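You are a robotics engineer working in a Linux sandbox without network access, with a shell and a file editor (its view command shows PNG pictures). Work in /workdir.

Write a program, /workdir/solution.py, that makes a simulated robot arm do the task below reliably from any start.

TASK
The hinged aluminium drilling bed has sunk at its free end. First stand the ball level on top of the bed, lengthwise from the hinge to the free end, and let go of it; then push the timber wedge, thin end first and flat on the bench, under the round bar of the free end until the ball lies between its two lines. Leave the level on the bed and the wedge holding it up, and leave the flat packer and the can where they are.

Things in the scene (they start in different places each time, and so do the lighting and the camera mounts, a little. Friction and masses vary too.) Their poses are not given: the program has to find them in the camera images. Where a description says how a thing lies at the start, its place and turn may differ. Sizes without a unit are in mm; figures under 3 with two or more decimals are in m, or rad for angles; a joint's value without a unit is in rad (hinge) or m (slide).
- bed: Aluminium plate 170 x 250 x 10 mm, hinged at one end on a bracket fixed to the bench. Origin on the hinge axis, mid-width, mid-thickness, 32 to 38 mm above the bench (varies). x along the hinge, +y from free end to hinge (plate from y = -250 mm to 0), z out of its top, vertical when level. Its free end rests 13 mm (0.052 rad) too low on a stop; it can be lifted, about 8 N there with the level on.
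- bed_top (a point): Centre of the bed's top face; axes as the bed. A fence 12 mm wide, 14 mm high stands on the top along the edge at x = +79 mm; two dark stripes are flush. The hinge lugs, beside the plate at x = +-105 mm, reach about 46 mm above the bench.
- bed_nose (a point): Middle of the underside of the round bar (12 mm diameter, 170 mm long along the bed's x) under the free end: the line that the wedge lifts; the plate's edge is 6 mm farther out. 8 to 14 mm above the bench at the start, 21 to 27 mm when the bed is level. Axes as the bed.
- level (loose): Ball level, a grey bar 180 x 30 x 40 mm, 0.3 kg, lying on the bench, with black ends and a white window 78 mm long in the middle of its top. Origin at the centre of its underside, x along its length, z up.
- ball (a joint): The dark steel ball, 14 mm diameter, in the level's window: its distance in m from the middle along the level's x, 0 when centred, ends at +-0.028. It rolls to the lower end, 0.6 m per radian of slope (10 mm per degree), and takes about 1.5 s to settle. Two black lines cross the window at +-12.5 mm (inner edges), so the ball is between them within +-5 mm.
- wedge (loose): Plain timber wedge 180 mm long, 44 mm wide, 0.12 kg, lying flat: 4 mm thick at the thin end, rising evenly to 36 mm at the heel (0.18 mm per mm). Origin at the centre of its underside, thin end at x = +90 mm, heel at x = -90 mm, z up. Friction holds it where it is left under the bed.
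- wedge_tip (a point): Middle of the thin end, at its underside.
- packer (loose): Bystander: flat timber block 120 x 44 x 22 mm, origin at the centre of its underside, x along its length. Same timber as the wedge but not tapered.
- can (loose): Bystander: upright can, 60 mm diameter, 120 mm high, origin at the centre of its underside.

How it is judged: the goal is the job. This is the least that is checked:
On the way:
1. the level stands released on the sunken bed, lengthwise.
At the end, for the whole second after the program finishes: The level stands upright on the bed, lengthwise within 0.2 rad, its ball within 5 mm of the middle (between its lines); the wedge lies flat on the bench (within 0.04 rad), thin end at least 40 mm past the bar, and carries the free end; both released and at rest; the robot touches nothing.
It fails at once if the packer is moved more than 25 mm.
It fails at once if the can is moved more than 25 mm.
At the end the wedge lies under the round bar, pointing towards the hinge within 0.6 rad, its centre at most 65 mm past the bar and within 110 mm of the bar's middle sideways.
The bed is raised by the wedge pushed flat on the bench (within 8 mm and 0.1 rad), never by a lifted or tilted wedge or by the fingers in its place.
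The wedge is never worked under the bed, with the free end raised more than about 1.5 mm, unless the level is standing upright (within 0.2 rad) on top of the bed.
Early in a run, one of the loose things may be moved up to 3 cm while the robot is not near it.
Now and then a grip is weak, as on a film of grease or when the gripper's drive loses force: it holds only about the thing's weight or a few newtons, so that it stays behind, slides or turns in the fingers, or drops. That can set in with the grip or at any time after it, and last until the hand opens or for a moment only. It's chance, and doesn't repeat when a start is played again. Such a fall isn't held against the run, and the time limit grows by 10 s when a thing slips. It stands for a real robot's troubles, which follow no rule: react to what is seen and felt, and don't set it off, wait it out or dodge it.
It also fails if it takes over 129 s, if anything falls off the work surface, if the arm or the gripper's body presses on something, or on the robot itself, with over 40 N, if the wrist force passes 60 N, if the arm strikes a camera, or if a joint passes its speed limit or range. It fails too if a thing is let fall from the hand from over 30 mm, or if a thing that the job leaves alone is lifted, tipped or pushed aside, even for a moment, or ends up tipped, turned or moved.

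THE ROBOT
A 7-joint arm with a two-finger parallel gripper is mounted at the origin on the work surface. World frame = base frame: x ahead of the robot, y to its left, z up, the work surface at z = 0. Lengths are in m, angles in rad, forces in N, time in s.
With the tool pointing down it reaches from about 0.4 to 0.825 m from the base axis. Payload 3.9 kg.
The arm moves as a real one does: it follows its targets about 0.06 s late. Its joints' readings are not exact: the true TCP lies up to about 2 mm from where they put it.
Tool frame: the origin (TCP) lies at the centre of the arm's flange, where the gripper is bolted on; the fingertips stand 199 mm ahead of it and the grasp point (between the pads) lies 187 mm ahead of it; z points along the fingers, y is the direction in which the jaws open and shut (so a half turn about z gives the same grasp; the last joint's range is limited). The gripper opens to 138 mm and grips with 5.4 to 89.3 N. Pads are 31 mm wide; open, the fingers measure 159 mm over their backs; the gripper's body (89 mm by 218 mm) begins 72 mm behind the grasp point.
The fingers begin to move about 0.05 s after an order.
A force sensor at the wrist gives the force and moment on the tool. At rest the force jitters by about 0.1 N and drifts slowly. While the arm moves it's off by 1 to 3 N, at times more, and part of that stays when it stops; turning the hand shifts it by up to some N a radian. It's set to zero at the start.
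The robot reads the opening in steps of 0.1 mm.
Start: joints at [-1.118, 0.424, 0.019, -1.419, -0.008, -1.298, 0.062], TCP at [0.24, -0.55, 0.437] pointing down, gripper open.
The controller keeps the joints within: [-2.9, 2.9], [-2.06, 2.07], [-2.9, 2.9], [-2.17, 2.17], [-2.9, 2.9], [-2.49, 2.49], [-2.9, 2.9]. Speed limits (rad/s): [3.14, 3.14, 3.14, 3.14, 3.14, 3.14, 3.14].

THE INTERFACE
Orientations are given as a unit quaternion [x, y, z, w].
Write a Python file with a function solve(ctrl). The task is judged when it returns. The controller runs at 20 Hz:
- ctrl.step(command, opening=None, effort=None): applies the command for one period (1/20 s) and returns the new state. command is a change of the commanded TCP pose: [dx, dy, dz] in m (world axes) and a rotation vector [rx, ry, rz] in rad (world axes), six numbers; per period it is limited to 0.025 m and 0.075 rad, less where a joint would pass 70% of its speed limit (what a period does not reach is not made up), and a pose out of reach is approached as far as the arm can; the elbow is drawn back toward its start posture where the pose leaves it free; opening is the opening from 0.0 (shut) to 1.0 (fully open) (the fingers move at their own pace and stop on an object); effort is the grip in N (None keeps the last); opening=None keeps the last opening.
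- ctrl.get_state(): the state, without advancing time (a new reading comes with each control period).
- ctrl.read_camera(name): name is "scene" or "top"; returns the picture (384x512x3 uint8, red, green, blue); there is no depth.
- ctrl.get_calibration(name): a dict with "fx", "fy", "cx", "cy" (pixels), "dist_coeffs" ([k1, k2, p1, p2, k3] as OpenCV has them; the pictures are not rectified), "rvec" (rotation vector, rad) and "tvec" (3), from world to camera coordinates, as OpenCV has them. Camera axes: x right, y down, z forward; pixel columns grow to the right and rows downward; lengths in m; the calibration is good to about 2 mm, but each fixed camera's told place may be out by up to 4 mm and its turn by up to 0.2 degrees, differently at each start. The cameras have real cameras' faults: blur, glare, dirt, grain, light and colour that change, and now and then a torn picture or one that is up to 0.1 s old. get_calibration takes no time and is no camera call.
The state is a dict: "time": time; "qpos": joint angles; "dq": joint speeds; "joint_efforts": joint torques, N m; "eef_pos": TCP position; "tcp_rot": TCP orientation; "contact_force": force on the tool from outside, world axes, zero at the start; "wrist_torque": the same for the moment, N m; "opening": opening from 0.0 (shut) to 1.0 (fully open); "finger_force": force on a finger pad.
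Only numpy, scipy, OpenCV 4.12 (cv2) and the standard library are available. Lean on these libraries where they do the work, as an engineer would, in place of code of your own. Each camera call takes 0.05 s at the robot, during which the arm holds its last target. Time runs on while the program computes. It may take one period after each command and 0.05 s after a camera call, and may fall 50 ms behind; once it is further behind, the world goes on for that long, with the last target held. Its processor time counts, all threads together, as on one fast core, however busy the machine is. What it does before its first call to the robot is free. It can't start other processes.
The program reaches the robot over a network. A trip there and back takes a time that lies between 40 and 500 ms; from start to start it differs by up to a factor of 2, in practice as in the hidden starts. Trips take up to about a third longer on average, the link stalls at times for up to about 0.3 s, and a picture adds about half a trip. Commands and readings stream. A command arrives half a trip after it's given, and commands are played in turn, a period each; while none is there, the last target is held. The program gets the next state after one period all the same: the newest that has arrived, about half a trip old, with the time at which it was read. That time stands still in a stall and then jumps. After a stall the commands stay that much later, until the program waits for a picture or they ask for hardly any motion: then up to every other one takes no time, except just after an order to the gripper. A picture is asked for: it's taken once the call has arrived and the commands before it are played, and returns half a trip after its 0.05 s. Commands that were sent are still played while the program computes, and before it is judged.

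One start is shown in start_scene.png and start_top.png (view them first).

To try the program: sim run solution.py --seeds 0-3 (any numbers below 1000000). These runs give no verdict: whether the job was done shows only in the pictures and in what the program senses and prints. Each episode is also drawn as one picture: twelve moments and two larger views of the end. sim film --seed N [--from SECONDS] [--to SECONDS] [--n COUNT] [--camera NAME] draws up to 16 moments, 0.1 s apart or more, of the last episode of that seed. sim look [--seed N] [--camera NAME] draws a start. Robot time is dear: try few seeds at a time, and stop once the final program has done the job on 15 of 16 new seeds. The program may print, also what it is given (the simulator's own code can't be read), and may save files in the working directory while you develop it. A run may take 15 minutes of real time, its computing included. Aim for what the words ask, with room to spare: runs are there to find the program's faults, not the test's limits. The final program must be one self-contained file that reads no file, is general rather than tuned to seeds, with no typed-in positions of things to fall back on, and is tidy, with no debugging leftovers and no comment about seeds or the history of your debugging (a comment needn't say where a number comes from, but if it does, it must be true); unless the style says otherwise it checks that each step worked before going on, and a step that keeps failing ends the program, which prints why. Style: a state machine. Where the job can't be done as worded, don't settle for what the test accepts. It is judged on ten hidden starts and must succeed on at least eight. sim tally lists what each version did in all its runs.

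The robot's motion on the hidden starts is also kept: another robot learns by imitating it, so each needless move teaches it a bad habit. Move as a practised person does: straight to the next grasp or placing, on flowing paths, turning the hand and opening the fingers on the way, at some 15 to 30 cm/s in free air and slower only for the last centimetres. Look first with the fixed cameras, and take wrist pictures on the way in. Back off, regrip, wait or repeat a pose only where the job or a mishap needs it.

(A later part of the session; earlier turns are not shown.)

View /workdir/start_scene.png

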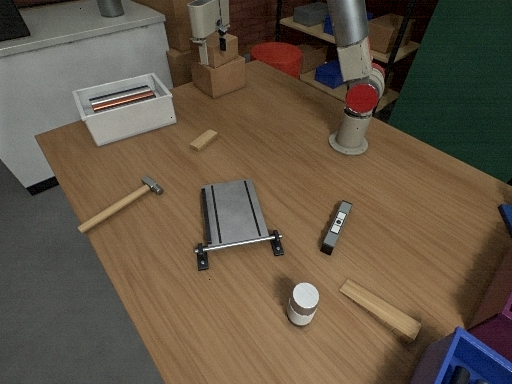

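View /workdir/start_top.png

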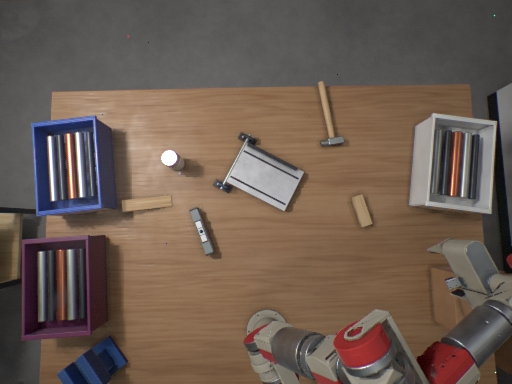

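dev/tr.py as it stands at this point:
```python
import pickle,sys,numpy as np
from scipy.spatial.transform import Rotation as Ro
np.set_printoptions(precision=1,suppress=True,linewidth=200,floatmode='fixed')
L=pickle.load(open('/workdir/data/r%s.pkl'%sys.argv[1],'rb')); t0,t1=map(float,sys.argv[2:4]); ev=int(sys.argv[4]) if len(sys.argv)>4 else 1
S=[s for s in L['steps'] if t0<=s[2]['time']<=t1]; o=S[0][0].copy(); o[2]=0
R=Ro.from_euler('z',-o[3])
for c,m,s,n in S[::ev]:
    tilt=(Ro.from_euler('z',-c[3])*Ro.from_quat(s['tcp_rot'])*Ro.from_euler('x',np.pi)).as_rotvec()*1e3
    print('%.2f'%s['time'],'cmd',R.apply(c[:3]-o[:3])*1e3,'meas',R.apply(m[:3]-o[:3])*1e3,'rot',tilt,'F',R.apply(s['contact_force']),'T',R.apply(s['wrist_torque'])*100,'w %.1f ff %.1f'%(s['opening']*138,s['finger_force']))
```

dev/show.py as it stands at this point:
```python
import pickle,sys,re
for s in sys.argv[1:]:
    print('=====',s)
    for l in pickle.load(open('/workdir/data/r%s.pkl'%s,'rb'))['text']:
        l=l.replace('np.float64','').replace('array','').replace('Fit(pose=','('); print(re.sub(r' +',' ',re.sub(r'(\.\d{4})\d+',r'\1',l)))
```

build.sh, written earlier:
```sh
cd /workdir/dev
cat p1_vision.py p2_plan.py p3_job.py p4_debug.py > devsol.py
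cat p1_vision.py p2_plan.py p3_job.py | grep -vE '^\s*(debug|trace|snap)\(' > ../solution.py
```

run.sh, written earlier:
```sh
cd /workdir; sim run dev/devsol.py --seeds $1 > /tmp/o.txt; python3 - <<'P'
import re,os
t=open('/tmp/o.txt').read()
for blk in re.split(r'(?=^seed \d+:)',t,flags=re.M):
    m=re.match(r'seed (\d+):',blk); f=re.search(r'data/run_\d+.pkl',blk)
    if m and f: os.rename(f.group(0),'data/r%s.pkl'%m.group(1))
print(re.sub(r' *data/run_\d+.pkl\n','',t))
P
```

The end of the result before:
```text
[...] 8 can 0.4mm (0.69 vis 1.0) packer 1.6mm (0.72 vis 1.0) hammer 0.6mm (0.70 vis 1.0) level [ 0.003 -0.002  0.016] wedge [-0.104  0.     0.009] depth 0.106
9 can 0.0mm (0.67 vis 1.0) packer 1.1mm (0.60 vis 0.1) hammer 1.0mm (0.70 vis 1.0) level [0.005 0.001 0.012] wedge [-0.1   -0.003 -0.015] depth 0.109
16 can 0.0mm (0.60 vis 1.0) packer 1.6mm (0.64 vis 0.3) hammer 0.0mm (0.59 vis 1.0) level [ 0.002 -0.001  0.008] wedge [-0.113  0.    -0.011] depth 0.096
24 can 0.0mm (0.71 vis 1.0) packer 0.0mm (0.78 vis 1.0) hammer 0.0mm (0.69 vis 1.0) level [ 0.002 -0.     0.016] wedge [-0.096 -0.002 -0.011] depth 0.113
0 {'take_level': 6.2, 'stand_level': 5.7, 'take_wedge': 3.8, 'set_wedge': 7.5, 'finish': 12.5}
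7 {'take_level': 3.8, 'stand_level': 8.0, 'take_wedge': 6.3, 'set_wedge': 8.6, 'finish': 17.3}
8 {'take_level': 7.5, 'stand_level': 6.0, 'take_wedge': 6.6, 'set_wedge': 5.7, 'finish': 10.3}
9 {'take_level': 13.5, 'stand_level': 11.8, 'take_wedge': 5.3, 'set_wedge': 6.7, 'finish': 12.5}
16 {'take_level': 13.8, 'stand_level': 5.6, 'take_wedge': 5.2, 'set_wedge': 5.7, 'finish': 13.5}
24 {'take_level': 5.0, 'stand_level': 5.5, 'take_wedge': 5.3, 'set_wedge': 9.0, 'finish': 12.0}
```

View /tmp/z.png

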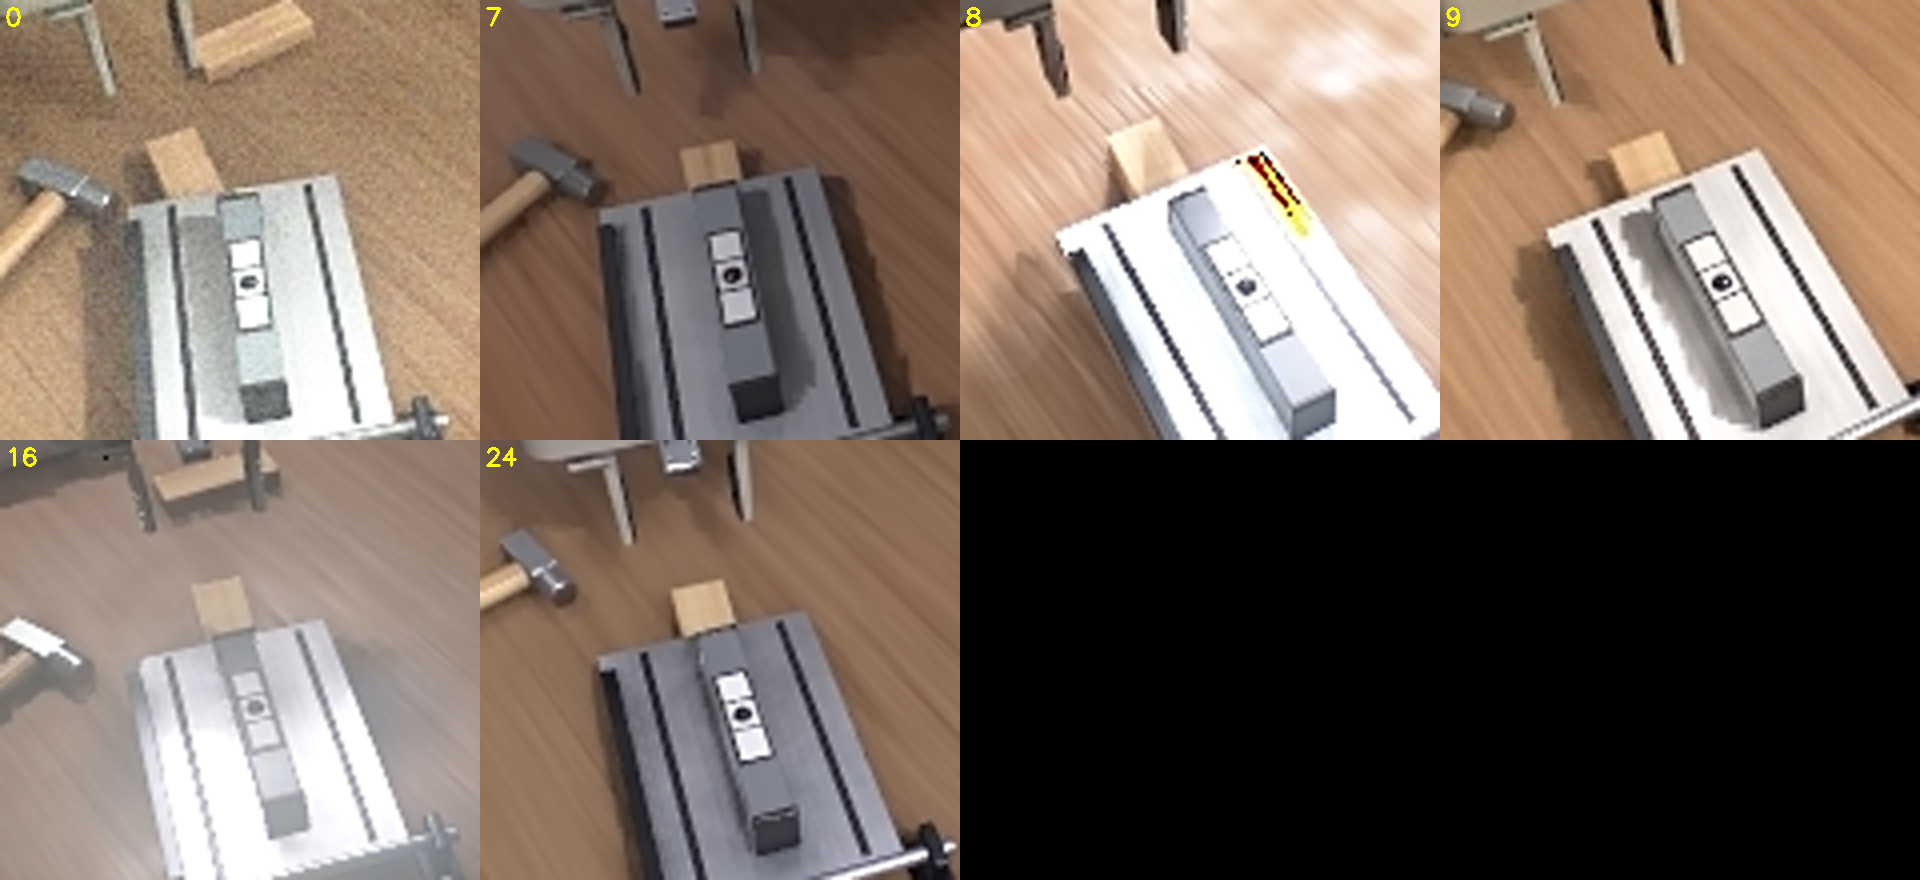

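```bash
cd /workdir/dev; python3 tr.py 16 5.3 7.3 2; echo; python3 tr.py 9 5.6 7.5 2; echo; python3 tr.py 7 14.2 16.6 2; echo; python3 tr.py 7 17.8 21.6 3;echo;  python3 tr.py 7 25.3 26.8 1; python3 show.py 7 | grep -E 'sync|path|STATE'
```

```text
5.78 cmd [  0.0   0.0 105.9] meas [  0.2  -0.5 106.2] rot [-0.2 -0.4 -0.1] F [ 0.3 -0.2 -1.4] T [-0.4  0.9  1.3] w 100.0 ff 0.0
5.88 cmd [ -2.3   0.4 103.4] meas [  0.2  -0.5 106.2] rot [-0.2 -0.4 -0.6] F [ 0.2 -0.1 -1.4] T [0.3 1.4 0.8] w 100.0 ff 0.0
5.98 cmd [-10.5   1.8  95.3] meas [  0.2  -0.5 106.2] rot [-0.2 -0.4 -2.5] F [ 0.1 -0.2 -1.4] T [0.0 0.2 0.8] w 100.0 ff 0.0
6.08 cmd [-21.0   3.4  81.6] meas [  0.5  -0.9 106.1] rot [-1.8 -0.7 -5.6] F [ 0.2 -0.4 -1.0] T [-1.2 -0.2  1.6] w 100.0 ff 0.0
6.17 cmd [-27.3   4.2  64.4] meas [  0.6  -1.0 104.2] rot [-4.8 -2.9 -8.5] F [ 0.2 -0.6 -0.5] T [-1.3  0.0 -0.6] w 100.0 ff 0.0
6.26 cmd [-28.2   4.3  47.0] meas [-1.0  1.2 97.4] rot [ -5.4  -4.4 -17.5] F [ 0.5 -0.6 -0.2] T [-1.9 -3.1 -1.3] w 100.0 ff 0.0
6.38 cmd [-28.2   4.3  32.8] meas [-12.8   4.0  81.9] rot [ -3.1  -3.2 -16.9] F [ 0.4 -0.6 -0.1] T [-9.1  2.1 -0.2] w 100.0 ff 0.0
6.47 cmd [-28.2   4.3  24.1] meas [-29.4   5.1  67.2] rot [0.1 3.6 0.5] F [ 1.3  0.1 -0.7] T [-1.6 -0.5 -0.5] w 100.0 ff 0.0
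6.56 cmd [-28.2   4.3  21.1] meas [-41.8   6.8  55.5] rot [ 8.2 14.1 18.6] F [-5.6 -3.7  0.7] T [-33.9  49.5   2.0] w 100.0 ff 0.0
6.67 cmd [-28.2   4.3  21.0] meas [-35.8   8.0  38.0] rot [ 7.1  9.5 11.1] F [-0.8 -0.9 -3.3] T [-5.1  6.5 -0.4] w 100.0 ff 0.0
6.78 cmd [-28.2   4.3  21.0] meas [-29.2   7.1  26.5] rot [1.8 3.5 0.8] F [ 0.8  0.0 -2.9] T [ 0.1 -3.6  1.2] w 100.0 ff 0.0
6.88 cmd [-28.2   4.3  21.0] meas [-26.5   6.1  22.3] rot [ 0.5 -1.6 -1.2] F [ 1.0 -0.4 -1.9] T [-5.4 -5.2  0.4] w 100.0 ff 0.0
6.95 cmd [-28.2   4.3  21.0] meas [-27.7   5.8  21.9] rot [ 1.5 -0.5  0.7] F [ 0.8  0.1 -0.9] T [ 0.8 -3.8 -0.5] w 100.0 ff 0.0
7.08 cmd [-28.2   4.3  21.0] meas [-30.5   4.3  21.9] rot [1.6 1.0 5.2] F [ 0.1  0.2 -1.4] T [ 0.6  1.1 -0.8] w 76.9 ff 0.0
7.17 cmd [-28.2   4.3  21.0] meas [-31.7   2.8  21.5] rot [0.3 0.2 7.9] F [ 0.0 -0.0 -1.6] T [-0.4  1.2  0.7] w 50.4 ff 0.0
7.26 cmd [-28.2   4.3  22.1] meas [-32.7   2.7  21.1] rot [1.8 1.3 2.4] F [-0.7 -0.2 -1.5] T [-6.8 -3.4  0.2] w 30.1 ff 20.1

6.04 cmd [  0.0   0.0 105.9] meas [  0.9  -1.8 106.1] rot [-0.2  0.1 -4.5] F [-0.0  0.2 -1.6] T [ 1.7 -1.4 -0.1] w 100.0 ff 0.0
6.16 cmd [ -1.9   1.6 102.7] meas [  0.9  -1.7 106.1] rot [-0.1  0.1 -2.0] F [-0.1  0.1 -1.7] T [ 1.9 -1.6 -0.4] w 100.0 ff 0.0
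6.27 cmd [-8.3  6.6 92.2] meas [  1.1  -1.4 106.4] rot [ 0.0 -0.1  5.3] F [ 0.2  0.1 -1.4] T [ 1.4 -3.4 -0.2] w 100.0 ff 0.0
6.38 cmd [-15.4  11.9  75.0] meas [  1.1  -0.7 106.3] rot [ 1.4  0.3 13.8] F [-0.0  0.2 -1.5] T [ 3.6 -1.4 -0.8] w 100.0 ff 0.0
6.46 cmd [-18.3  14.1  54.9] meas [  0.8  -0.1 104.5] rot [ 0.8 -0.5 15.2] F [ 1.7 -1.1 -0.9] T [ -8.8 -15.0   1.1] w 100.0 ff 0.0
6.58 cmd [-18.4  14.2  37.0] meas [-4.2 10.0 95.1] rot [ 9.3 -3.9  6.0] F [0.1 0.9 0.0] T [ 2.2 -4.2 -1.7] w 100.0 ff 0.0
6.67 cmd [-18.4  14.2  25.4] meas [-13.6  17.5  82.5] rot [ 9.3 -1.0  5.9] F [-1.0  1.1  1.9] T [ 3.3  5.1 -0.2] w 100.0 ff 0.0
6.78 cmd [-18.4  14.2  21.2] meas [-23.3  23.5  62.4] rot [ 6.8  4.0 14.7] F [-2.0 -0.5 -1.5] T [-4.2 15.2 -0.5] w 100.0 ff 0.0
6.87 cmd [-18.4  14.2  21.0] meas [-22.7  26.8  44.7] rot [14.1  0.4 16.9] F [ 1.5  1.2 -2.8] T [ 12.5 -15.4  -0.5] w 100.0 ff 0.0
6.97 cmd [-18.4  14.2  21.0] meas [-21.6  24.2  30.2] rot [10.7  2.2 11.2] F [-0.6  0.4 -2.3] T [1.1 2.3 0.5] w 100.0 ff 0.0
7.06 cmd [-18.4  14.2  21.0] meas [-20.1  21.1  23.4] rot [7.3 1.1 7.4] F [-0.1  0.1 -2.4] T [ 1.8  0.6 -0.4] w 100.0 ff 0.0
7.17 cmd [-18.4  14.2  21.0] meas [-18.4  17.7  21.9] rot [ 4.3 -0.9  4.0] F [ 0.1 -0.3 -1.6] T [ 0.7 -1.8 -1.2] w 98.0 ff 0.0
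7.27 cmd [-18.4  14.2  21.0] meas [-18.0  15.7  21.8] rot [ 2.9 -1.0  0.9] F [-0.0 -0.1 -1.9] T [ 0.6 -1.4  0.1] w 79.0 ff 0.0
7.38 cmd [-18.4  14.2  21.0] meas [-18.3  14.3  21.5] rot [ 1.1 -0.3 -0.2] F [ 0.2 -0.3 -1.5] T [ 0.9 -1.4 -0.8] w 50.4 ff 0.0
7.47 cmd [-18.4  14.2  22.1] meas [-19.4  12.6  21.2] rot [-2.6  1.7  0.3] F [ 0.2  0.1 -2.5] T [ 2.8 -2.2 -0.4] w 30.0 ff 20.0

14.88 cmd [  0.0   0.0 102.9] meas [  0.5   0.3 103.4] rot [ 1.0 -1.8  0.2] F [ 0.4 -0.0 -1.4] T [ 0.8  0.7 -0.3] w 84.0 ff 0.0
14.97 cmd [ 0.0  0.0 99.7] meas [  0.4   0.2 103.3] rot [ 0.6 -1.4  0.3] F [ 0.4 -0.1 -1.5] T [-0.1  1.8 -0.1] w 84.0 ff 0.0
15.09 cmd [-0.0 -0.0 89.2] meas [  0.4  -0.0 103.3] rot [ 0.5 -1.3 -0.0] F [ 0.4  0.0 -1.3] T [ 0.6 -0.6 -0.8] w 84.0 ff 0.0
15.16 cmd [-0.0 -0.0 72.0] meas [  0.3  -0.2 103.0] rot [-0.2 -0.8  0.3] F [ 0.3  0.0 -1.0] T [-1.6  0.1 -0.3] w 84.0 ff 0.0
15.29 cmd [-0.0 -0.0 51.9] meas [-0.3  0.0 99.7] rot [-0.3  0.7  0.7] F [ 0.4  0.3 -0.8] T [0.1 3.3 0.8] w 84.0 ff 0.0
15.38 cmd [-0.0 -0.0 34.0] meas [ 0.7  0.2 93.0] rot [ 1.0 -3.1  1.0] F [0.4 0.3 1.2] T [ 0.1 -0.0 -0.2] w 84.0 ff 0.0
15.49 cmd [-0.0 -0.0 22.4] meas [-0.9 -0.1 77.2] rot [0.2 1.5 0.6] F [-0.6  0.2 -0.6] T [0.5 2.5 0.4] w 84.0 ff 0.0
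15.55 cmd [-0.0 -0.0 18.2] meas [-1.7 -0.3 66.9] rot [-0.8  4.1  0.9] F [ 0.0 -0.8 -0.2] T [ 0.2  1.1 -0.3] w 84.0 ff 0.0
15.68 cmd [-0.0 -0.0 18.0] meas [-2.4 -0.3 39.9] rot [-1.1  6.1  0.7] F [-0.1  0.2 -2.6] T [ 0.5  0.4 -0.4] w 84.0 ff 0.0
15.79 cmd [-0.0 -0.0 18.0] meas [-2.3 -0.5 24.4] rot [-1.2  5.8  0.4] F [ 0.7  0.7 -2.7] T [1.4 1.4 0.9] w 84.0 ff 0.0
15.88 cmd [-0.0 -0.0 18.0] meas [-1.6 -0.5 19.0] rot [-1.0  4.2  0.3] F [-0.2  0.1 -2.3] T [1.3 0.7 0.1] w 84.0 ff 0.0
15.97 cmd [-0.0 -0.0 18.0] meas [-0.5 -0.6 18.0] rot [-0.7  1.8  0.2] F [-0.0 -0.3 -0.8] T [ 1.5  0.2 -0.6] w 83.6 ff 0.0
16.07 cmd [-0.0 -0.0 18.6] meas [ 0.3 -0.5 16.7] rot [-0.5 -0.3  0.0] F [ 0.3 -0.2 -1.5] T [ 0.7 -0.2  0.3] w 65.1 ff 0.0
16.18 cmd [-0.0 -0.0 19.7] meas [ 0.3 -0.6 16.0] rot [-1.2  0.7 -0.1] F [0.3 0.8 3.6] T [8.3 5.4 0.9] w 44.1 ff 24.0
16.28 cmd [ 0.0  0.0 22.4] meas [ 0.2 -0.6 16.0] rot [-1.9  1.5 -0.1] F [0.0 0.0 4.4] T [ 7.3  0.0 -1.2] w 44.1 ff 24.0
16.39 cmd [ 0.0  0.0 28.1] meas [ 0.3 -0.6 16.0] rot [-1.4  0.6 -0.1] F [ 0.2 -0.2  0.8] T [ 0.2 -1.6 -2.7] w 44.1 ff 24.0
16.49 cmd [-0.1  0.2 38.0] meas [-0.5 -0.6 16.3] rot [-1.0  1.7  0.3] F [-0.0 -0.0 -3.2] T [ 0.2 -4.0  0.4] w 44.1 ff 24.0
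16.59 cmd [-1.0  2.0 43.7] meas [-0.7 -0.5 19.9] rot [-0.8  1.7  7.1] F [-0.2 -0.2 -1.8] T [-0.5  0.7  0.3] w 44.1 ff 24.0

17.84 cmd [ 0.0  0.0 44.0] meas [51.7  2.9 45.7] rot [  5.9   0.0 181.8] F [ 0.5  0.1 -4.2] T [ 0.3 -5.7 -0.5] w 44.1 ff 24.0
17.98 cmd [-7.6 -0.2 40.7] meas [17.6  5.0 45.7] rot [  5.8   0.7 117.4] F [ 0.8  1.2 -1.8] T [-0.9 -5.7 -1.2] w 44.1 ff 24.0
18.13 cmd [-8.6 -0.2 26.0] meas [-5.3  4.5 45.6] rot [ 3.8  2.6 52.7] F [ 0.3 -0.5 -3.3] T [-3.4 -5.2 -0.9] w 44.1 ff 24.0
18.26 cmd [-8.6 -0.2 20.0] meas [-13.6   4.0  45.4] rot [ 4.1  2.9 20.5] F [-1.4  0.7 -1.8] T [0.2 9.4 1.7] w 44.1 ff 24.0
18.43 cmd [-8.6 -0.2 18.3] meas [-11.2   2.5  37.3] rot [8.6 0.7 2.7] F [1.2 0.4 1.7] T [-1.9 28.5  0.2] w 44.1 ff 24.0
18.59 cmd [-8.6 -0.2 16.6] meas [-8.5  0.7 24.0] rot [ 4.6  2.1 -4.0] F [-0.0  0.7 -0.7] T [ 4.3 59.3 -9.8] w 44.1 ff 24.0
18.73 cmd [-8.7 -0.2 15.9] meas [-7.3  0.2 21.2] rot [ 3.0  0.5 -3.3] F [0.5 0.5 0.6] T [ 5.0 45.7 -7.0] w 44.1 ff 24.0
18.89 cmd [-10.0  -0.2  15.8] meas [-6.8  0.3 18.2] rot [ 2.5 -0.3 -2.7] F [0.1 0.4 1.5] T [-0.2 45.0 -8.1] w 44.1 ff 24.0
19.02 cmd [-13.7  -0.1  15.8] meas [-6.8  0.4 18.1] rot [ 1.3 -1.1 -2.0] F [-0.1 -0.5 14.4] T [-40.6  57.4 -12.5] w 44.1 ff 24.0
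19.17 cmd [-20.5   0.1  16.1] meas [-6.8  0.4 18.0] rot [-0.3 -2.7 -1.6] F [-0.1 -2.8 23.2] T [-55.4  55.7 -11.6] w 44.1 ff 24.0
19.33 cmd [-30.5   0.4  16.3] meas [-6.8  0.4 17.9] rot [-0.9 -4.5 -1.8] F [ 0.3 -3.2 26.6] T [-63.3  46.5  -0.7] w 44.1 ff 24.0
19.48 cmd [-43.2   0.8  16.6] meas [-6.8  0.4 17.8] rot [ -0.6 -12.9  -2.2] F [ 2.4 -1.2 21.9] T [-28.0   7.0   0.4] w 44.1 ff 24.0
19.63 cmd [-58.1   1.2  16.8] meas [-7.1  0.4 17.7] rot [  2.1 -22.3  -3.0] F [ 6.8  0.1 15.2] T [-21.6 -80.5   3.5] w 44.1 ff 24.0
19.77 cmd [-74.2   1.7  17.0] meas [-16.3   0.7  17.6] rot [  2.0 -23.2  -5.2] F [ 6.5 -0.0 15.9] T [-18.5 -81.8   0.1] w 44.1 ff 24.0
19.94 cmd [-90.5   2.1  17.3] meas [-33.4   1.6  17.6] rot [  2.0 -22.8  -5.0] F [ 5.9 -0.6 15.7] T [-16.3 -85.7   1.8] w 44.1 ff 24.0
20.07 cmd [-105.9    2.5   17.5] meas [-47.9   2.3  17.6] rot [  1.9 -22.4  -4.8] F [ 5.6  0.1 15.3] T [-11.8 -86.3   0.7] w 44.1 ff 24.0
20.24 cmd [-119.4    2.9   17.8] meas [-66.3   3.1  17.6] rot [  1.8 -22.1  -4.5] F [ 4.9 -0.3 15.1] T [ -8.0 -88.3  -0.2] w 44.1 ff 24.0
20.38 cmd [-130.4    3.2   18.0] meas [-76.1   3.2  17.6] rot [  1.5 -27.8  -7.2] F [12.9 -0.1 11.8] T [  -5.3 -207.1   -0.1] w 44.1 ff 24.0
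20.53 cmd [-138.3    3.5   18.2] meas [-88.4   3.2  17.6] rot [  1.0 -28.9  -9.8] F [12.3 -0.3 14.0] T [   3.3 -204.0   -1.1] w 44.1 ff 24.0
20.69 cmd [-143.0    3.6   18.4] meas [-99.2   3.0  17.5] rot [  0.2 -30.2 -12.8] F [12.8 -0.0 17.0] T [  17.0 -218.6    0.6] w 44.1 ff 24.0
20.83 cmd [-145.0    3.7   18.7] meas [-106.7    2.7   17.5] rot [ -0.3 -30.6 -16.4] F [12.1  0.2 17.5] T [  25.7 -218.2    0.1] w 44.1 ff 24.0
20.98 cmd [-145.3    3.7   18.9] meas [-112.5    2.7   17.5] rot [ -0.6 -30.3 -18.9] F [12.2 -0.1 17.2] T [  30.9 -215.6   -0.9] w 44.1 ff 24.0
21.12 cmd [-145.3    3.7   18.9] meas [-115.4    2.7   17.5] rot [ -0.8 -29.8 -20.1] F [11.7 -0.3 16.3] T [  33.3 -209.7   -0.2] w 44.1 ff 24.0
21.28 cmd [-145.3    3.7   18.9] meas [-117.7    2.9   17.5] rot [ -0.7 -29.5 -18.6] F [11.7  0.0 14.5] T [  34.0 -209.9   -5.2] w 44.1 ff 24.0
21.43 cmd [-145.3    3.7   18.9] meas [-119.2    3.1   17.5] rot [ -0.7 -29.1 -16.5] F [11.4 -0.3 14.2] T [  31.1 -209.2   -4.0] w 44.1 ff 24.0
21.58 cmd [-145.3    3.7   18.9] meas [-119.8    3.2   17.5] rot [ -1.2 -28.8 -15.7] F [11.0 -0.4 13.2] T [  33.0 -205.1   -3.5] w 44.1 ff 24.0

25.36 cmd [ 0.0  0.0 19.3] meas [17.2  0.4 17.6] rot [ -2.4 -28.0 -10.8] F [10.5  0.0 10.9] T [  45.5 -201.3   -5.0] w 44.1 ff 24.0
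25.40 cmd [ 9.8  0.2 18.3] meas [17.2  0.4 17.6] rot [ -2.3 -28.0  -4.7] F [10.5  0.1 10.9] T [  44.3 -202.0   -5.9] w 44.1 ff 24.0
25.45 cmd [17.2  0.4 17.6] meas [17.2  0.4 17.6] rot [ -2.3 -28.0  -0.0] F [10.5 -0.0 11.0] T [  45.3 -200.3   -5.3] w 44.1 ff 24.0
25.51 cmd [17.2  0.4 17.6] meas [17.2  0.4 17.6] rot [ -2.3 -28.0  -0.0] F [10.5  0.0 11.0] T [  44.3 -201.9   -5.1] w 44.1 ff 24.0
25.55 cmd [17.2  0.4 17.6] meas [17.2  0.4 17.6] rot [ -2.3 -28.0  -0.0] F [10.6 -0.0 10.9] T [  44.3 -201.8   -6.2] w 44.1 ff 24.0
25.61 cmd [17.2  0.4 17.6] meas [17.3  0.4 17.6] rot [ -2.4 -28.1   0.0] F [ 8.1 -0.7 11.5] T [  28.9 -148.6   -9.4] w 44.1 ff 24.0
25.65 cmd [17.2  0.4 17.6] meas [17.3  0.4 17.6] rot [ -2.5 -28.0   0.0] F [ 3.2 -2.1 12.0] T [  0.5 -50.9  -8.9] w 44.1 ff 24.0
25.69 cmd [17.7  0.4 17.8] meas [17.3  0.6 17.6] rot [ -2.8 -28.4   1.8] F [ 2.4 -2.9 13.7] T [-16.7 -36.5 -13.6] w 44.1 ff 24.0
25.76 cmd [19.3  0.5 18.9] meas [17.4  0.7 17.5] rot [ -2.4 -26.2   4.2] F [-1.3 -2.8 15.5] T [-15.5  29.2  -2.0] w 44.1 ff 24.0
25.81 cmd [22.5  0.5 21.8] meas [17.3  1.6 14.8] rot [  1.5 -25.8   4.8] F [ 0.6  0.8 -3.6] T [ 6.1 -0.8  1.0] w 50.0 ff 0.0
25.85 cmd [27.3  0.6 26.5] meas [17.7  0.3 14.5] rot [ -0.8 -26.2   3.5] F [ 0.4 -0.1 -4.2] T [-1.7  1.9 -0.3] w 58.9 ff 0.0
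25.90 cmd [33.3  0.6 33.0] meas [18.3 -0.7 16.0] rot [ -3.6 -27.5   2.4] F [0.6 0.1 0.0] T [ 1.8  0.6 -1.3] w 71.4 ff 0.0
25.96 cmd [39.8  0.5 41.2] meas [17.8  0.9 14.2] rot [  1.1 -26.1   1.4] F [-0.6  4.1 -7.0] T [45.6 16.6 -0.3] w 80.4 ff 0.0
26.00 cmd [46.0  0.4 50.5] meas [18.2 -0.2 15.3] rot [ -2.1 -27.1   1.1] F [ 0.2  0.0 -1.7] T [-1.8  6.0 -0.9] w 82.5 ff 0.0
26.06 cmd [51.0  0.2 60.4] meas [18.6 -0.8 15.3] rot [ -4.1 -27.9   1.4] F [ 0.5  0.2 -2.2] T [ 2.2  3.7 -0.4] w 83.6 ff 0.0
26.09 cmd [54.6  0.1 70.3] meas [18.7 -1.0 15.1] rot [ -4.8 -27.8   2.8] F [ 0.0  0.3 -3.7] T [-2.4  8.7  0.1] w 83.7 ff 0.0
26.13 cmd [56.5  0.0 79.5] meas [19.1 -1.1 17.3] rot [ -4.1 -27.7   6.9] F [ 0.6  1.3 -4.0] T [ 5.1  4.3 -0.0] w 83.9 ff 0.0
26.19 cmd [57.2 -0.0 87.6] meas [21.4 -2.0 23.8] rot [ -4.8 -26.0  12.9] F [-4.7 -0.2 -2.9] T [-3.0 52.4  0.3] w 84.0 ff 0.0
26.25 cmd [57.2 -0.0 94.0] meas [31.7 -3.3 32.4] rot [ -7.2 -28.4  10.1] F [ 1.0  0.4 -2.8] T [ 1.3  5.2 -1.4] w 84.0 ff 0.0
26.30 cmd [57.2 -0.0 98.6] meas [41.5 -4.8 41.1] rot [-10.1 -29.5   5.5] F [ 0.8 -1.0 -2.4] T [-1.7  6.0 -0.6] w 84.0 ff 0.0
26.33 cmd [ 57.2  -0.0 101.3] meas [47.9 -5.6 47.6] rot [-12.4 -30.0   1.6] F [ 0.2 -1.2 -0.8] T [-3.8  3.2 -1.0] w 84.0 ff 0.0
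26.40 cmd [ 57.2  -0.0 102.4] meas [60.3 -5.9 61.5] rot [-12.9 -33.0  -7.9] F [ 2.4 -0.3 -1.0] T [  2.5 -15.5   0.1] w 84.0 ff 0.0
26.45 cmd [ 57.2  -0.0 102.4] meas [66.1 -5.8 72.0] rot [-11.8 -35.8 -11.8] F [ 2.5 -0.0 -1.2] T [ -1.6 -15.1  -0.2] w 84.0 ff 0.0
26.51 cmd [ 57.2  -0.0 102.4] meas [67.5 -5.8 82.5] rot [-11.3 -35.3 -11.9] F [ 2.5  0.6 -0.9] T [  0.1 -15.4  -0.6] w 84.0 ff 0.0
26.54 cmd [ 57.2  -0.0 102.4] meas [65.9 -5.6 87.3] rot [-11.3 -33.3  -9.7] F [ 2.5  1.1 -0.9] T [  0.1 -12.0  -0.3] w 84.0 ff 0.0
26.58 cmd [ 57.2  -0.0 102.4] meas [63.6 -5.1 92.4] rot [ -9.7 -32.2  -6.3] F [ 0.9  0.4 -0.6] T [1.9 1.5 1.3] w 84.0 ff 0.0
0.00 STATE survey
0.69 STATE take_level
0.69 path (None, None, None) top 0.2500 n 65 0 0
4.97 sync [-1.0633 0.1669 1.4295 1.92 -1.3114] [ 0.0102 0.2463 0.2444 -2.0897 -0.0831 -0.8132 0.2117]
4.97 path (None, None, None) top 0.1060 n 16 0 7
6.06 STATE stand_level
6.06 path (None, None, None) top 0.0876 n 48 3 6
10.12 STATE take_wedge
10.12 path (None, None, None) top 0.1163 n 80 12 0
14.76 sync [ 0.8783 -0.5435 0.7228 0.0914 -2.3325] [-0.6746 0.688 -0.2704 -1.4138 0.1962 -1.0634 0.2286]
14.76 path (None, None, None) top 0.1030 n 16 0 7
15.68 STATE set_wedge
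15.68 path (None, None, None) top 0.0440 n 42 4 2
18.63 STATE push_wedge
25.31 STATE finish
25.61 path (None, None, None) top 0.1026 n 16 0 2
```

```bash
cd /workdir && cat dev/p3_job.py
```

```bash
cd /workdir && cat dev/p2_plan.py; cat dev/p4_debug.py dev/build.sh dev/run.sh
```

```bash
cd /workdir && wc dev/p1_vision.py; head -c 29000 dev/p1_vision.py
```

```text


# ---------------------------------------------------------------- the arm

class Arm:
    """Streams hand poses to the controller and keeps track of what has been commanded."""
    # The controller's first target, as a hand pose; the arm hangs a little below it until it moves.
    START = np.array([0.24, -0.55, 0.437 - GRASP_TO_FLANGE, -1.16, 0])
    # Joint axes, and the offset from each joint to the next in its own frame.
    AXES = np.array([[0, 0, 1], [0, 1, 0], [0, 0, 1], [0, -1, 0], [0, 0, 1], [0, -1, 0]])
    LINKS = np.array([[0, 0.066, 0.234], [0, 0, 0.502], [0, -0.057, 0], [0, 0, 0.406], [0, -0.041, 0], [0, 0, 0.144]])
    BUMP = 16.0
    CREEP = 0.0045
    FINGER_SPEED = 0.2

    def __init__(self, ctrl):
        self.ctrl = ctrl
        self.state = ctrl.get_state()
        self.pose = self.START.copy()
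        self.gap, self.effort = MAX_GAP, 20.0
        self.closing_time = 0.0
        self.held_width = None
        self.grip_faded = False
        self.readings = deque([(self.measured()[2], self.force)], 45)  # (height, force)

    def measured(self):
        rotation = Rotation.from_quat(self.state["tcp_rot"]) * Rotation.from_euler("x", np.pi)
        yaw, pitch, _ = rotation.as_euler("ZYX")
        position = self.state["eef_pos"] - rotation.apply([0, 0, GRASP_TO_FLANGE])
        return np.r_[position, self.pose[3] + wrap(yaw - self.pose[3]), pitch]

    @property
    def force(self):
        return np.asarray(self.state["contact_force"])

    @property
    def width(self):
        return self.state["opening"] * MAX_GAP

    def capsules(self):
        """The arm and the hand as capsules (start, end, radius), for masking them in the pictures."""
        rotation, joints = Rotation.identity(), [np.zeros(3)]
        for axis, link, angle in zip(self.AXES, self.LINKS, self.state["qpos"]):
            rotation = rotation * Rotation.from_rotvec(axis * angle)
            joints.append(joints[-1] + rotation.apply(link))
        arm = list(zip(joints[1:-1], joints[2:], (0.07, 0.08, 0.05, 0.06, 0.035)))
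        bars = [([0, -0.085, z], [0, 0.085, z], 0.034) for z in (0.095, 0.125, 0.155)]
        bars += [([-0.045, 0, 0.085], [-0.04, 0, 0.1], 0.022)]
        bars += [([0, y, 0], [0, y, 0.07], 0.016) for y in np.array([-1, 1]) * (self.width + FINGER_THICKNESS) / 2]
        return arm + [(*hand_to_world(self.measured(), np.array(bar[:2]))[0], bar[2]) for bar in bars]

    def step(self, pose=None):
        pose = self.pose if pose is None else np.array(pose)
        flanges = hand_to_world([self.pose, pose], np.array([[0, 0, GRASP_TO_FLANGE]]))[:, 0]
        turn = (hand_rotation(pose) * hand_rotation(self.pose).inv()).as_rotvec()
        state = self.ctrl.step(np.r_[flanges[1] - flanges[0], turn], opening=self.gap / MAX_GAP, effort=self.effort)
        fresh = state["time"] > self.state["time"]
        self.state, self.pose = state, pose
        if fresh:
            self.readings.append((self.measured()[2], self.force))
        trace(self)
        if self.held_width and self.state["finger_force"] < 0.4 * self.effort:
            self.grip_faded = True

    def wait(self, seconds):
        for _ in range(round(seconds / PERIOD)):
            self.step()

    def steady_force(self):
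        """The force that has lasted for three readings; a stall of the link gives single spikes."""
        return min(np.linalg.norm(force) for _, force in list(self.readings)[-3:])

    def lost_load(self):
        return self.held_width is not None and self.width < self.held_width - 0.008

    def follow(self, path):
        """Play a path. If the load is lost, brake; if the hand meets something, back away from it."""
        def along(places):
            return np.column_stack([np.interp(places, np.arange(len(path)), column) for column in path.T])
        for index, pose in enumerate(path):
            self.step(pose)
            if self.lost_load():
                for pose in along(index + np.cumsum([0.9, 0.75, 0.55, 0.35, 0.15])):
                    self.step(pose)
                raise Mishap("the load slipped out of the fingers")
            distances = np.linalg.norm(path[:index + 1, :3] - self.measured()[:3], axis=1)
            if distances[0] > 0.008 and self.steady_force() > self.BUMP:
                back = 0 if self.held_width else max(distances.argmin() - 6, 0)
                for pose in along(index + (back - index) * ease(np.linspace(0, 1, int(1.5 * (index - back)) + 2))):
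                    self.step(pose)
                raise Mishap("the hand met something on its way")

    def close(self, width, effort):
        self.closing_time = (self.gap - width) / self.FINGER_SPEED + 0.1
        self.gap, self.effort = 0.0, effort
        self.step()

    def await_hold(self, width, rise=0.0):
        """Wait for the closing fingers, and make sure that they hold a thing of this width.

        Until their report arrives, the hand eases up by rise, which makes for a smooth lift-off.
        """
        start = self.pose
        for time in np.arange(0, 1.8, PERIOD):
            self.step(start + [0, 0, rise * np.clip((time - self.closing_time) / 0.35, 0, 1), 0, 0])
            if self.state["finger_force"] > 0.7 * self.effort and self.width < width + 0.004:
                break
        debug('closed', self.width, self.state['finger_force'], self.pose[2] - start[2], self.measured()[2] - start[2])
        if abs(self.width - width) > 0.005 or self.state["finger_force"] < 0.4 * self.effort:
            raise Mishap("the fingers have no firm hold")
        self.held_width, self.grip_faded = width, False

    def relax(self):
        """Under load the arm lags its target, and would make that up with a lunge once the load is gone."""
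        start, rest = self.pose, self.measured()
        for share in (0.3, 0.7, 1.0):
            self.step(start + share * (rest - start))

    def release(self, gap):
        self.gap, self.held_width = gap, None
        self.wait(0.15)

    def touch_down(self, expected):
        """Lower the load slowly until it is felt to rest."""
        while self.pose[2] > expected - 0.012:
            heights, forces = np.array([(z, force[2]) for z, force in self.readings]).T
            height = heights[-1]
            free = np.median(np.r_[forces[heights > height + 0.0012][-10:], forces[-1]])
            if forces[-2:].min() > free + 2.5 and height < expected + 0.012:
                debug('touch', (height - expected) * 1e3, (self.pose[2] - height) * 1e3, forces[-1], free)
                self.step(np.r_[self.pose[:2], min(height, self.pose[2] + 0.004), self.pose[3:]])
                return
            if self.lost_load():
                raise Mishap("the load slipped out of the fingers")
            self.step(self.pose - [0, 0, self.CREEP * PERIOD, 0, 0])
        raise Mishap("the load does not come to rest where it should")

    def check_arrival(self):
        """With a free hand at rest: adopt the measured pose if the controller could not follow the commands."""
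        def astray(limit):
            return np.linalg.norm((self.measured() - self.pose) * [1, 1, 1, 0.2, 0.2]) > limit
        debug('sync', (self.measured() - self.pose) * 1e3, self.state['qpos'])
        if astray(0.012):
            self.wait(0.8)
            if astray(0.008):
                self.pose = self.measured()


# ---------------------------------------------------------------- the job

class Job:
    """A state machine: each state is a method that does one step, checks it and returns the next state."""
    TRIES = 4
    TIME_LIMIT = 120.0
    HOVER = np.array([0, 0, 0.085, 0, 0])
    LEVEL_EFFORT, WEDGE_EFFORT = 20.0, 24.0
    BALL_AIM, BALL_ACCEPT = 0.002, 0.0035
    SETTLE = 1.2
    PRESS = 6.0

    def __init__(self, ctrl):
        self.ctrl = ctrl
        self.cameras = {name: Camera(name, ctrl.get_calibration(name)) for name in ("top", "scene")}
        self.arm = Arm(ctrl)
        self.world = World()
        self.bed_offset = 0.0  # How much higher than nominal the bed was felt to be.
        self.grip = None
        self.goal = None       # Where the thing in the hand is to go ...
        self.place = None      # ... and the hand's pose there.
        self.can_push = False

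    def run(self):
        state, failures = self.survey, Counter()
        while state:
            name = state.__name__
            if self.arm.state["time"] > self.TIME_LIMIT:
                print(f"Giving up: out of time before {name}.")
                return
            debug('STATE', name)
            try:
                state = state()
            except Mishap as mishap:
                failures[name] += 1
                if failures[name] == self.TRIES:
                    print(f"Giving up: {name} keeps failing: {mishap}.")
                    return
                print(f"{name}: {mishap}; trying again.")
                state = self.survey if isinstance(mishap, NotSeen) else self.recover

    # -- looking

    def view(self, name):
        picture = self.ctrl.read_camera(name)
        self.arm.state = self.ctrl.get_state()
        view = View(self.cameras[name], picture)
        view.hide(self.arm.capsules())
        snap(self, name, picture, view)
        return view

    def confirm(self, *kinds):
        """Make sure of where these things are, with the second camera if the first leaves a doubt.

        Returns whether anything has moved.
        """
        poses = self.world.poses
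        before = dict(poses)
        views = [self.view("scene")]
        self.arm.check_arrival()
        for kind in kinds:
            seen = self.world.track(views, kind)
            if len(views) == 1 and not (seen and poses[kind] is before[kind]):
                views.append(self.view("top"))
                seen = self.world.track(views, kind)
            if not seen:
                raise NotSeen(f"the {kind} is not where it was")
        for kind in ("wedge", "can", "packer"):
            if kind not in kinds:
                self.world.track(views, kind)
        return any(np.any(np.abs(poses[kind] - before[kind]) > [0.002, 0.002, 0.03]) for kind in before)

    def read_ball(self, sag):
        for name in ("scene", "top", "scene", "top"):
            ball = self.world.ball(self.view(name), sag)
            if ball is not None:
                return ball
        raise Mishap("the ball is not to be seen")

    # -- moving

    def travel(self, goal, gap=None):
        """Move the empty hand, setting the fingers on the way."""
        points = hand_points(max(self.arm.gap, gap or 0))
        path = plan_path(self.arm.pose, goal, points, self.world.obstacles())
        half = len(path) // 2
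        self.arm.follow(path[:half])
        self.arm.gap = gap or self.arm.gap
        self.arm.follow(path[half:])

    def take(self, pick, width, effort):
        self.arm.gap = self.grip.gap
        self.arm.follow(plan_path(self.arm.pose, pick, hand_points(self.grip.gap), self.world.obstacles()))
        self.arm.close(width, effort)

    def let_go(self, kind, width):
        self.arm.release(roomy_gap(self.arm.pose, width + 0.014, width + 0.04, self.world.obstacles(kind)))

    def held_pose(self):
        """The planar pose of the thing in the hand, if it has not slipped."""
        hand = self.arm.measured()
        return compose(np.r_[hand[:2], hand[3] - self.grip.flip], -self.grip.x)

    def carry(self, kind, length, width, above, run_up=None):
        """Carry the thing that the fingers are closing on to just above its place."""
        spared = self.world.boxes(*{"level", "wedge", "packer", "can", "hammer"} - {kind})
        start, rise = self.arm.pose, 0.004
        path = plan_path(start + [0, 0, rise, 0, 0], self.place + [0, 0, above, 0, 0], hand_points(width),
                         self.world.obstacles(kind), self.grip.in_hand(underside(length, width)), spared, run_up)
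        self.arm.await_hold(width, rise)
        self.place[2] += np.clip(self.arm.measured()[2] - start[2], -0.002, 0.002)
        try:
            self.arm.follow(path)
        except Mishap:
            self.world.poses[kind] = self.held_pose()
            raise
        self.world.poses[kind] = self.goal

    def level_depth(self):
        """The wedge's depth at which the bed should be level, by the bed's height as it was felt."""
        return (BED_TOP_AT_HINGE + self.bed_offset - BAR_BELOW_TOP - WEDGE_TIP) / WEDGE_SLOPE

    def room_ahead(self, hand, direction):
        """How far the hand can push on before it comes too near the bed or the level."""
        runs = np.arange(0, 0.2, 0.001)
        points = hand_to_world(hand + runs[:, None] * direction, hand_points(WEDGE_WIDTH))
        clear = clearance(points, self.world.boxes("bed", "level"))
        return runs[np.argmax(np.r_[clear[1:], 0] < 0.003)]

    def slide_wedge(self, distance, direction, unloaded):
        """Slide the held wedge, pressing it lightly on the bench, and wait for the ball to settle."""
        arm = self.arm
        if distance < 0:
            arm.relax()
        path = straight(arm.pose, arm.pose + distance * direction, 0.11 if distance > 0.05 else 0.045)
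        lift = 0.0
        for index in range(len(path) + round(self.SETTLE / PERIOD)):
            pressing = arm.force[2] - unloaded
            if index < len(path) or pressing < 0:
                lift = np.clip(lift + 1e-5 * np.clip(pressing - self.PRESS, -8, 8), -0.004, 0.003)
            arm.step(path[min(index, len(path) - 1)] + [0, 0, lift, 0, 0])
            if arm.lost_load():
                raise Mishap("the wedge slipped out of the fingers")
            if arm.steady_force() > 35:
                raise Mishap("the wedge is blocked")
            self.world.poses["wedge"] = self.held_pose()

    # -- states

    def survey(self):
        """Find everything, from the start pose, where the arm hides nothing."""
        if np.linalg.norm(self.arm.pose - Arm.START) > 0.03:
            self.travel(Arm.START)
        self.world.survey([self.view("top"), self.view("scene")])
        debug('poses', self.world.poses)
        return self.take_wedge if self.world.level_in_place() else self.take_level

    def take_level(self):
        self.grip, pick, self.place, self.goal = plan_level(self.world, self.arm.pose)
        self.travel(pick + self.HOVER, self.grip.gap)
        if self.confirm("level"):
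            self.grip, pick, self.place, self.goal = plan_level(self.world, self.arm.pose)
        self.take(pick, LEVEL_WIDTH, self.LEVEL_EFFORT)
        return self.stand_level

    def stand_level(self):
        self.carry("level", LEVEL_LENGTH, LEVEL_WIDTH, 0.0045)
        self.arm.touch_down(self.place[2])
        self.bed_offset = float(np.clip(self.arm.pose[2] - self.place[2], -0.003, 0.003))
        self.let_go("level", LEVEL_WIDTH)
        return self.take_wedge

    def take_wedge(self):
        """Go to the wedge; from above it, check that the level stands on the bed."""
        def plan():
            lined_up, depth = self.world.wedge_lined_up(), self.level_depth() + 0.005
            self.goal = self.world.poses["wedge"] if lined_up else plan_entry(self.world, depth)
            self.grip, pick, self.can_push = plan_wedge(self.world, self.arm.pose, self.goal, depth, lined_up)
            self.place = self.grip.hand_pose(self.goal)
            return pick
        pick = plan()
        self.travel(pick + self.HOVER, self.grip.gap)
        changed = self.confirm("level", "wedge")
        if not self.world.level_in_place():
            raise Mishap("the level does not stand lengthwise on the bed")
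        self.take(plan() if changed else pick, WEDGE_WIDTH, self.WEDGE_EFFORT)
        if not self.world.wedge_lined_up():
            return self.set_wedge
        self.arm.await_hold(WEDGE_WIDTH)
        return self.push_wedge

    def set_wedge(self):
        """Lay the wedge in front of the bar, with the hand as high as when it took it from the bench."""
        self.carry("wedge", WEDGE_LENGTH, WEDGE_WIDTH, 0.002, tuple(-0.07 * heading(self.goal[2])))
        self.arm.follow(np.linspace(self.arm.pose, self.place, 8)[1:])
        if self.can_push and not self.arm.grip_faded:
            return self.push_wedge
        self.arm.wait(0.15)
        self.let_go("wedge", WEDGE_WIDTH)
        return self.take_wedge

    def push_wedge(self):
        """Push to just short of level, then on by what the ball still has to roll."""
        world, arm = self.world, self.arm
        direction = np.r_[heading(world.poses["wedge"][2]), 0, 0, 0]
        distance = self.level_depth() - 0.005 - world.wedge_depth(world.poses["wedge"])
        distance = np.clip(distance, 0, self.room_ahead(arm.pose, direction))
        unloaded = np.median([force[2] for _, force in arm.readings][-12:])
        slip = None
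        for _ in range(6):
            self.slide_wedge(distance, direction, unloaded)
            ball = self.read_ball(0.01)
            depth = self.level_depth() + ball / BALL_PER_PUSH
            slip, last_slip = world.wedge_depth(world.poses["wedge"]) - depth, slip
            debug('pushed', distance, 'ball', ball, 'slip', slip, arm.force, unloaded, (arm.measured() - arm.pose) * 1e3)
            if abs(ball) < self.BALL_AIM and arm.force[2] > unloaded - 2:
                return self.finish
            distance = -0.93 * ball / BALL_PER_PUSH  # The ball is read just before it comes to rest.
            room = self.room_ahead(arm.measured(), direction)
            slipping = abs(slip - last_slip) > 0.008 if last_slip is not None else slip > 0.03
            if slipping or arm.grip_faded or distance > room + 0.003:
                world.poses["wedge"] = slid(world, world.poses["wedge"], depth)
                raise Mishap("the wedge slips in the fingers")
            distance = min(distance, room)
        raise Mishap("the ball does not come to the middle")

    def finish(self):
        """Let go, lift the hand back from the heel, and check that the ball has stayed in the middle."""
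        self.arm.relax()
        self.let_go("wedge", WEDGE_WIDTH)
        self.travel(self.arm.pose + self.HOVER - np.r_[0.04 * heading(self.world.poses["wedge"][2]), 0, 0, 0])
        self.arm.wait(0.2)
        ball = self.read_ball(0)
        if abs(ball) > self.BALL_ACCEPT:
            raise Mishap(f"the ball is {ball * 1000:.1f} mm off after letting go")
        print(f"Done: the ball is {ball * 1000:+.1f} mm from the middle.")
        return None

    def recover(self):
        """Free the hand and lift it clear; the next state looks again before it grips."""
        arm = self.arm
        arm.wait(0.5)
        arm.relax()
        arm.release(max(arm.gap, arm.width + 0.02, 0.06))
        arm.wait(0.2)
        if arm.pose[2] < 0.10:
            arm.follow(straight(arm.pose, np.r_[arm.pose[:2], 0.10, arm.pose[3:]], VERTICAL_SPEED))
        return self.take_wedge if self.world.level_in_place() else self.take_level


def solve(ctrl):
    Job(ctrl).run()
```

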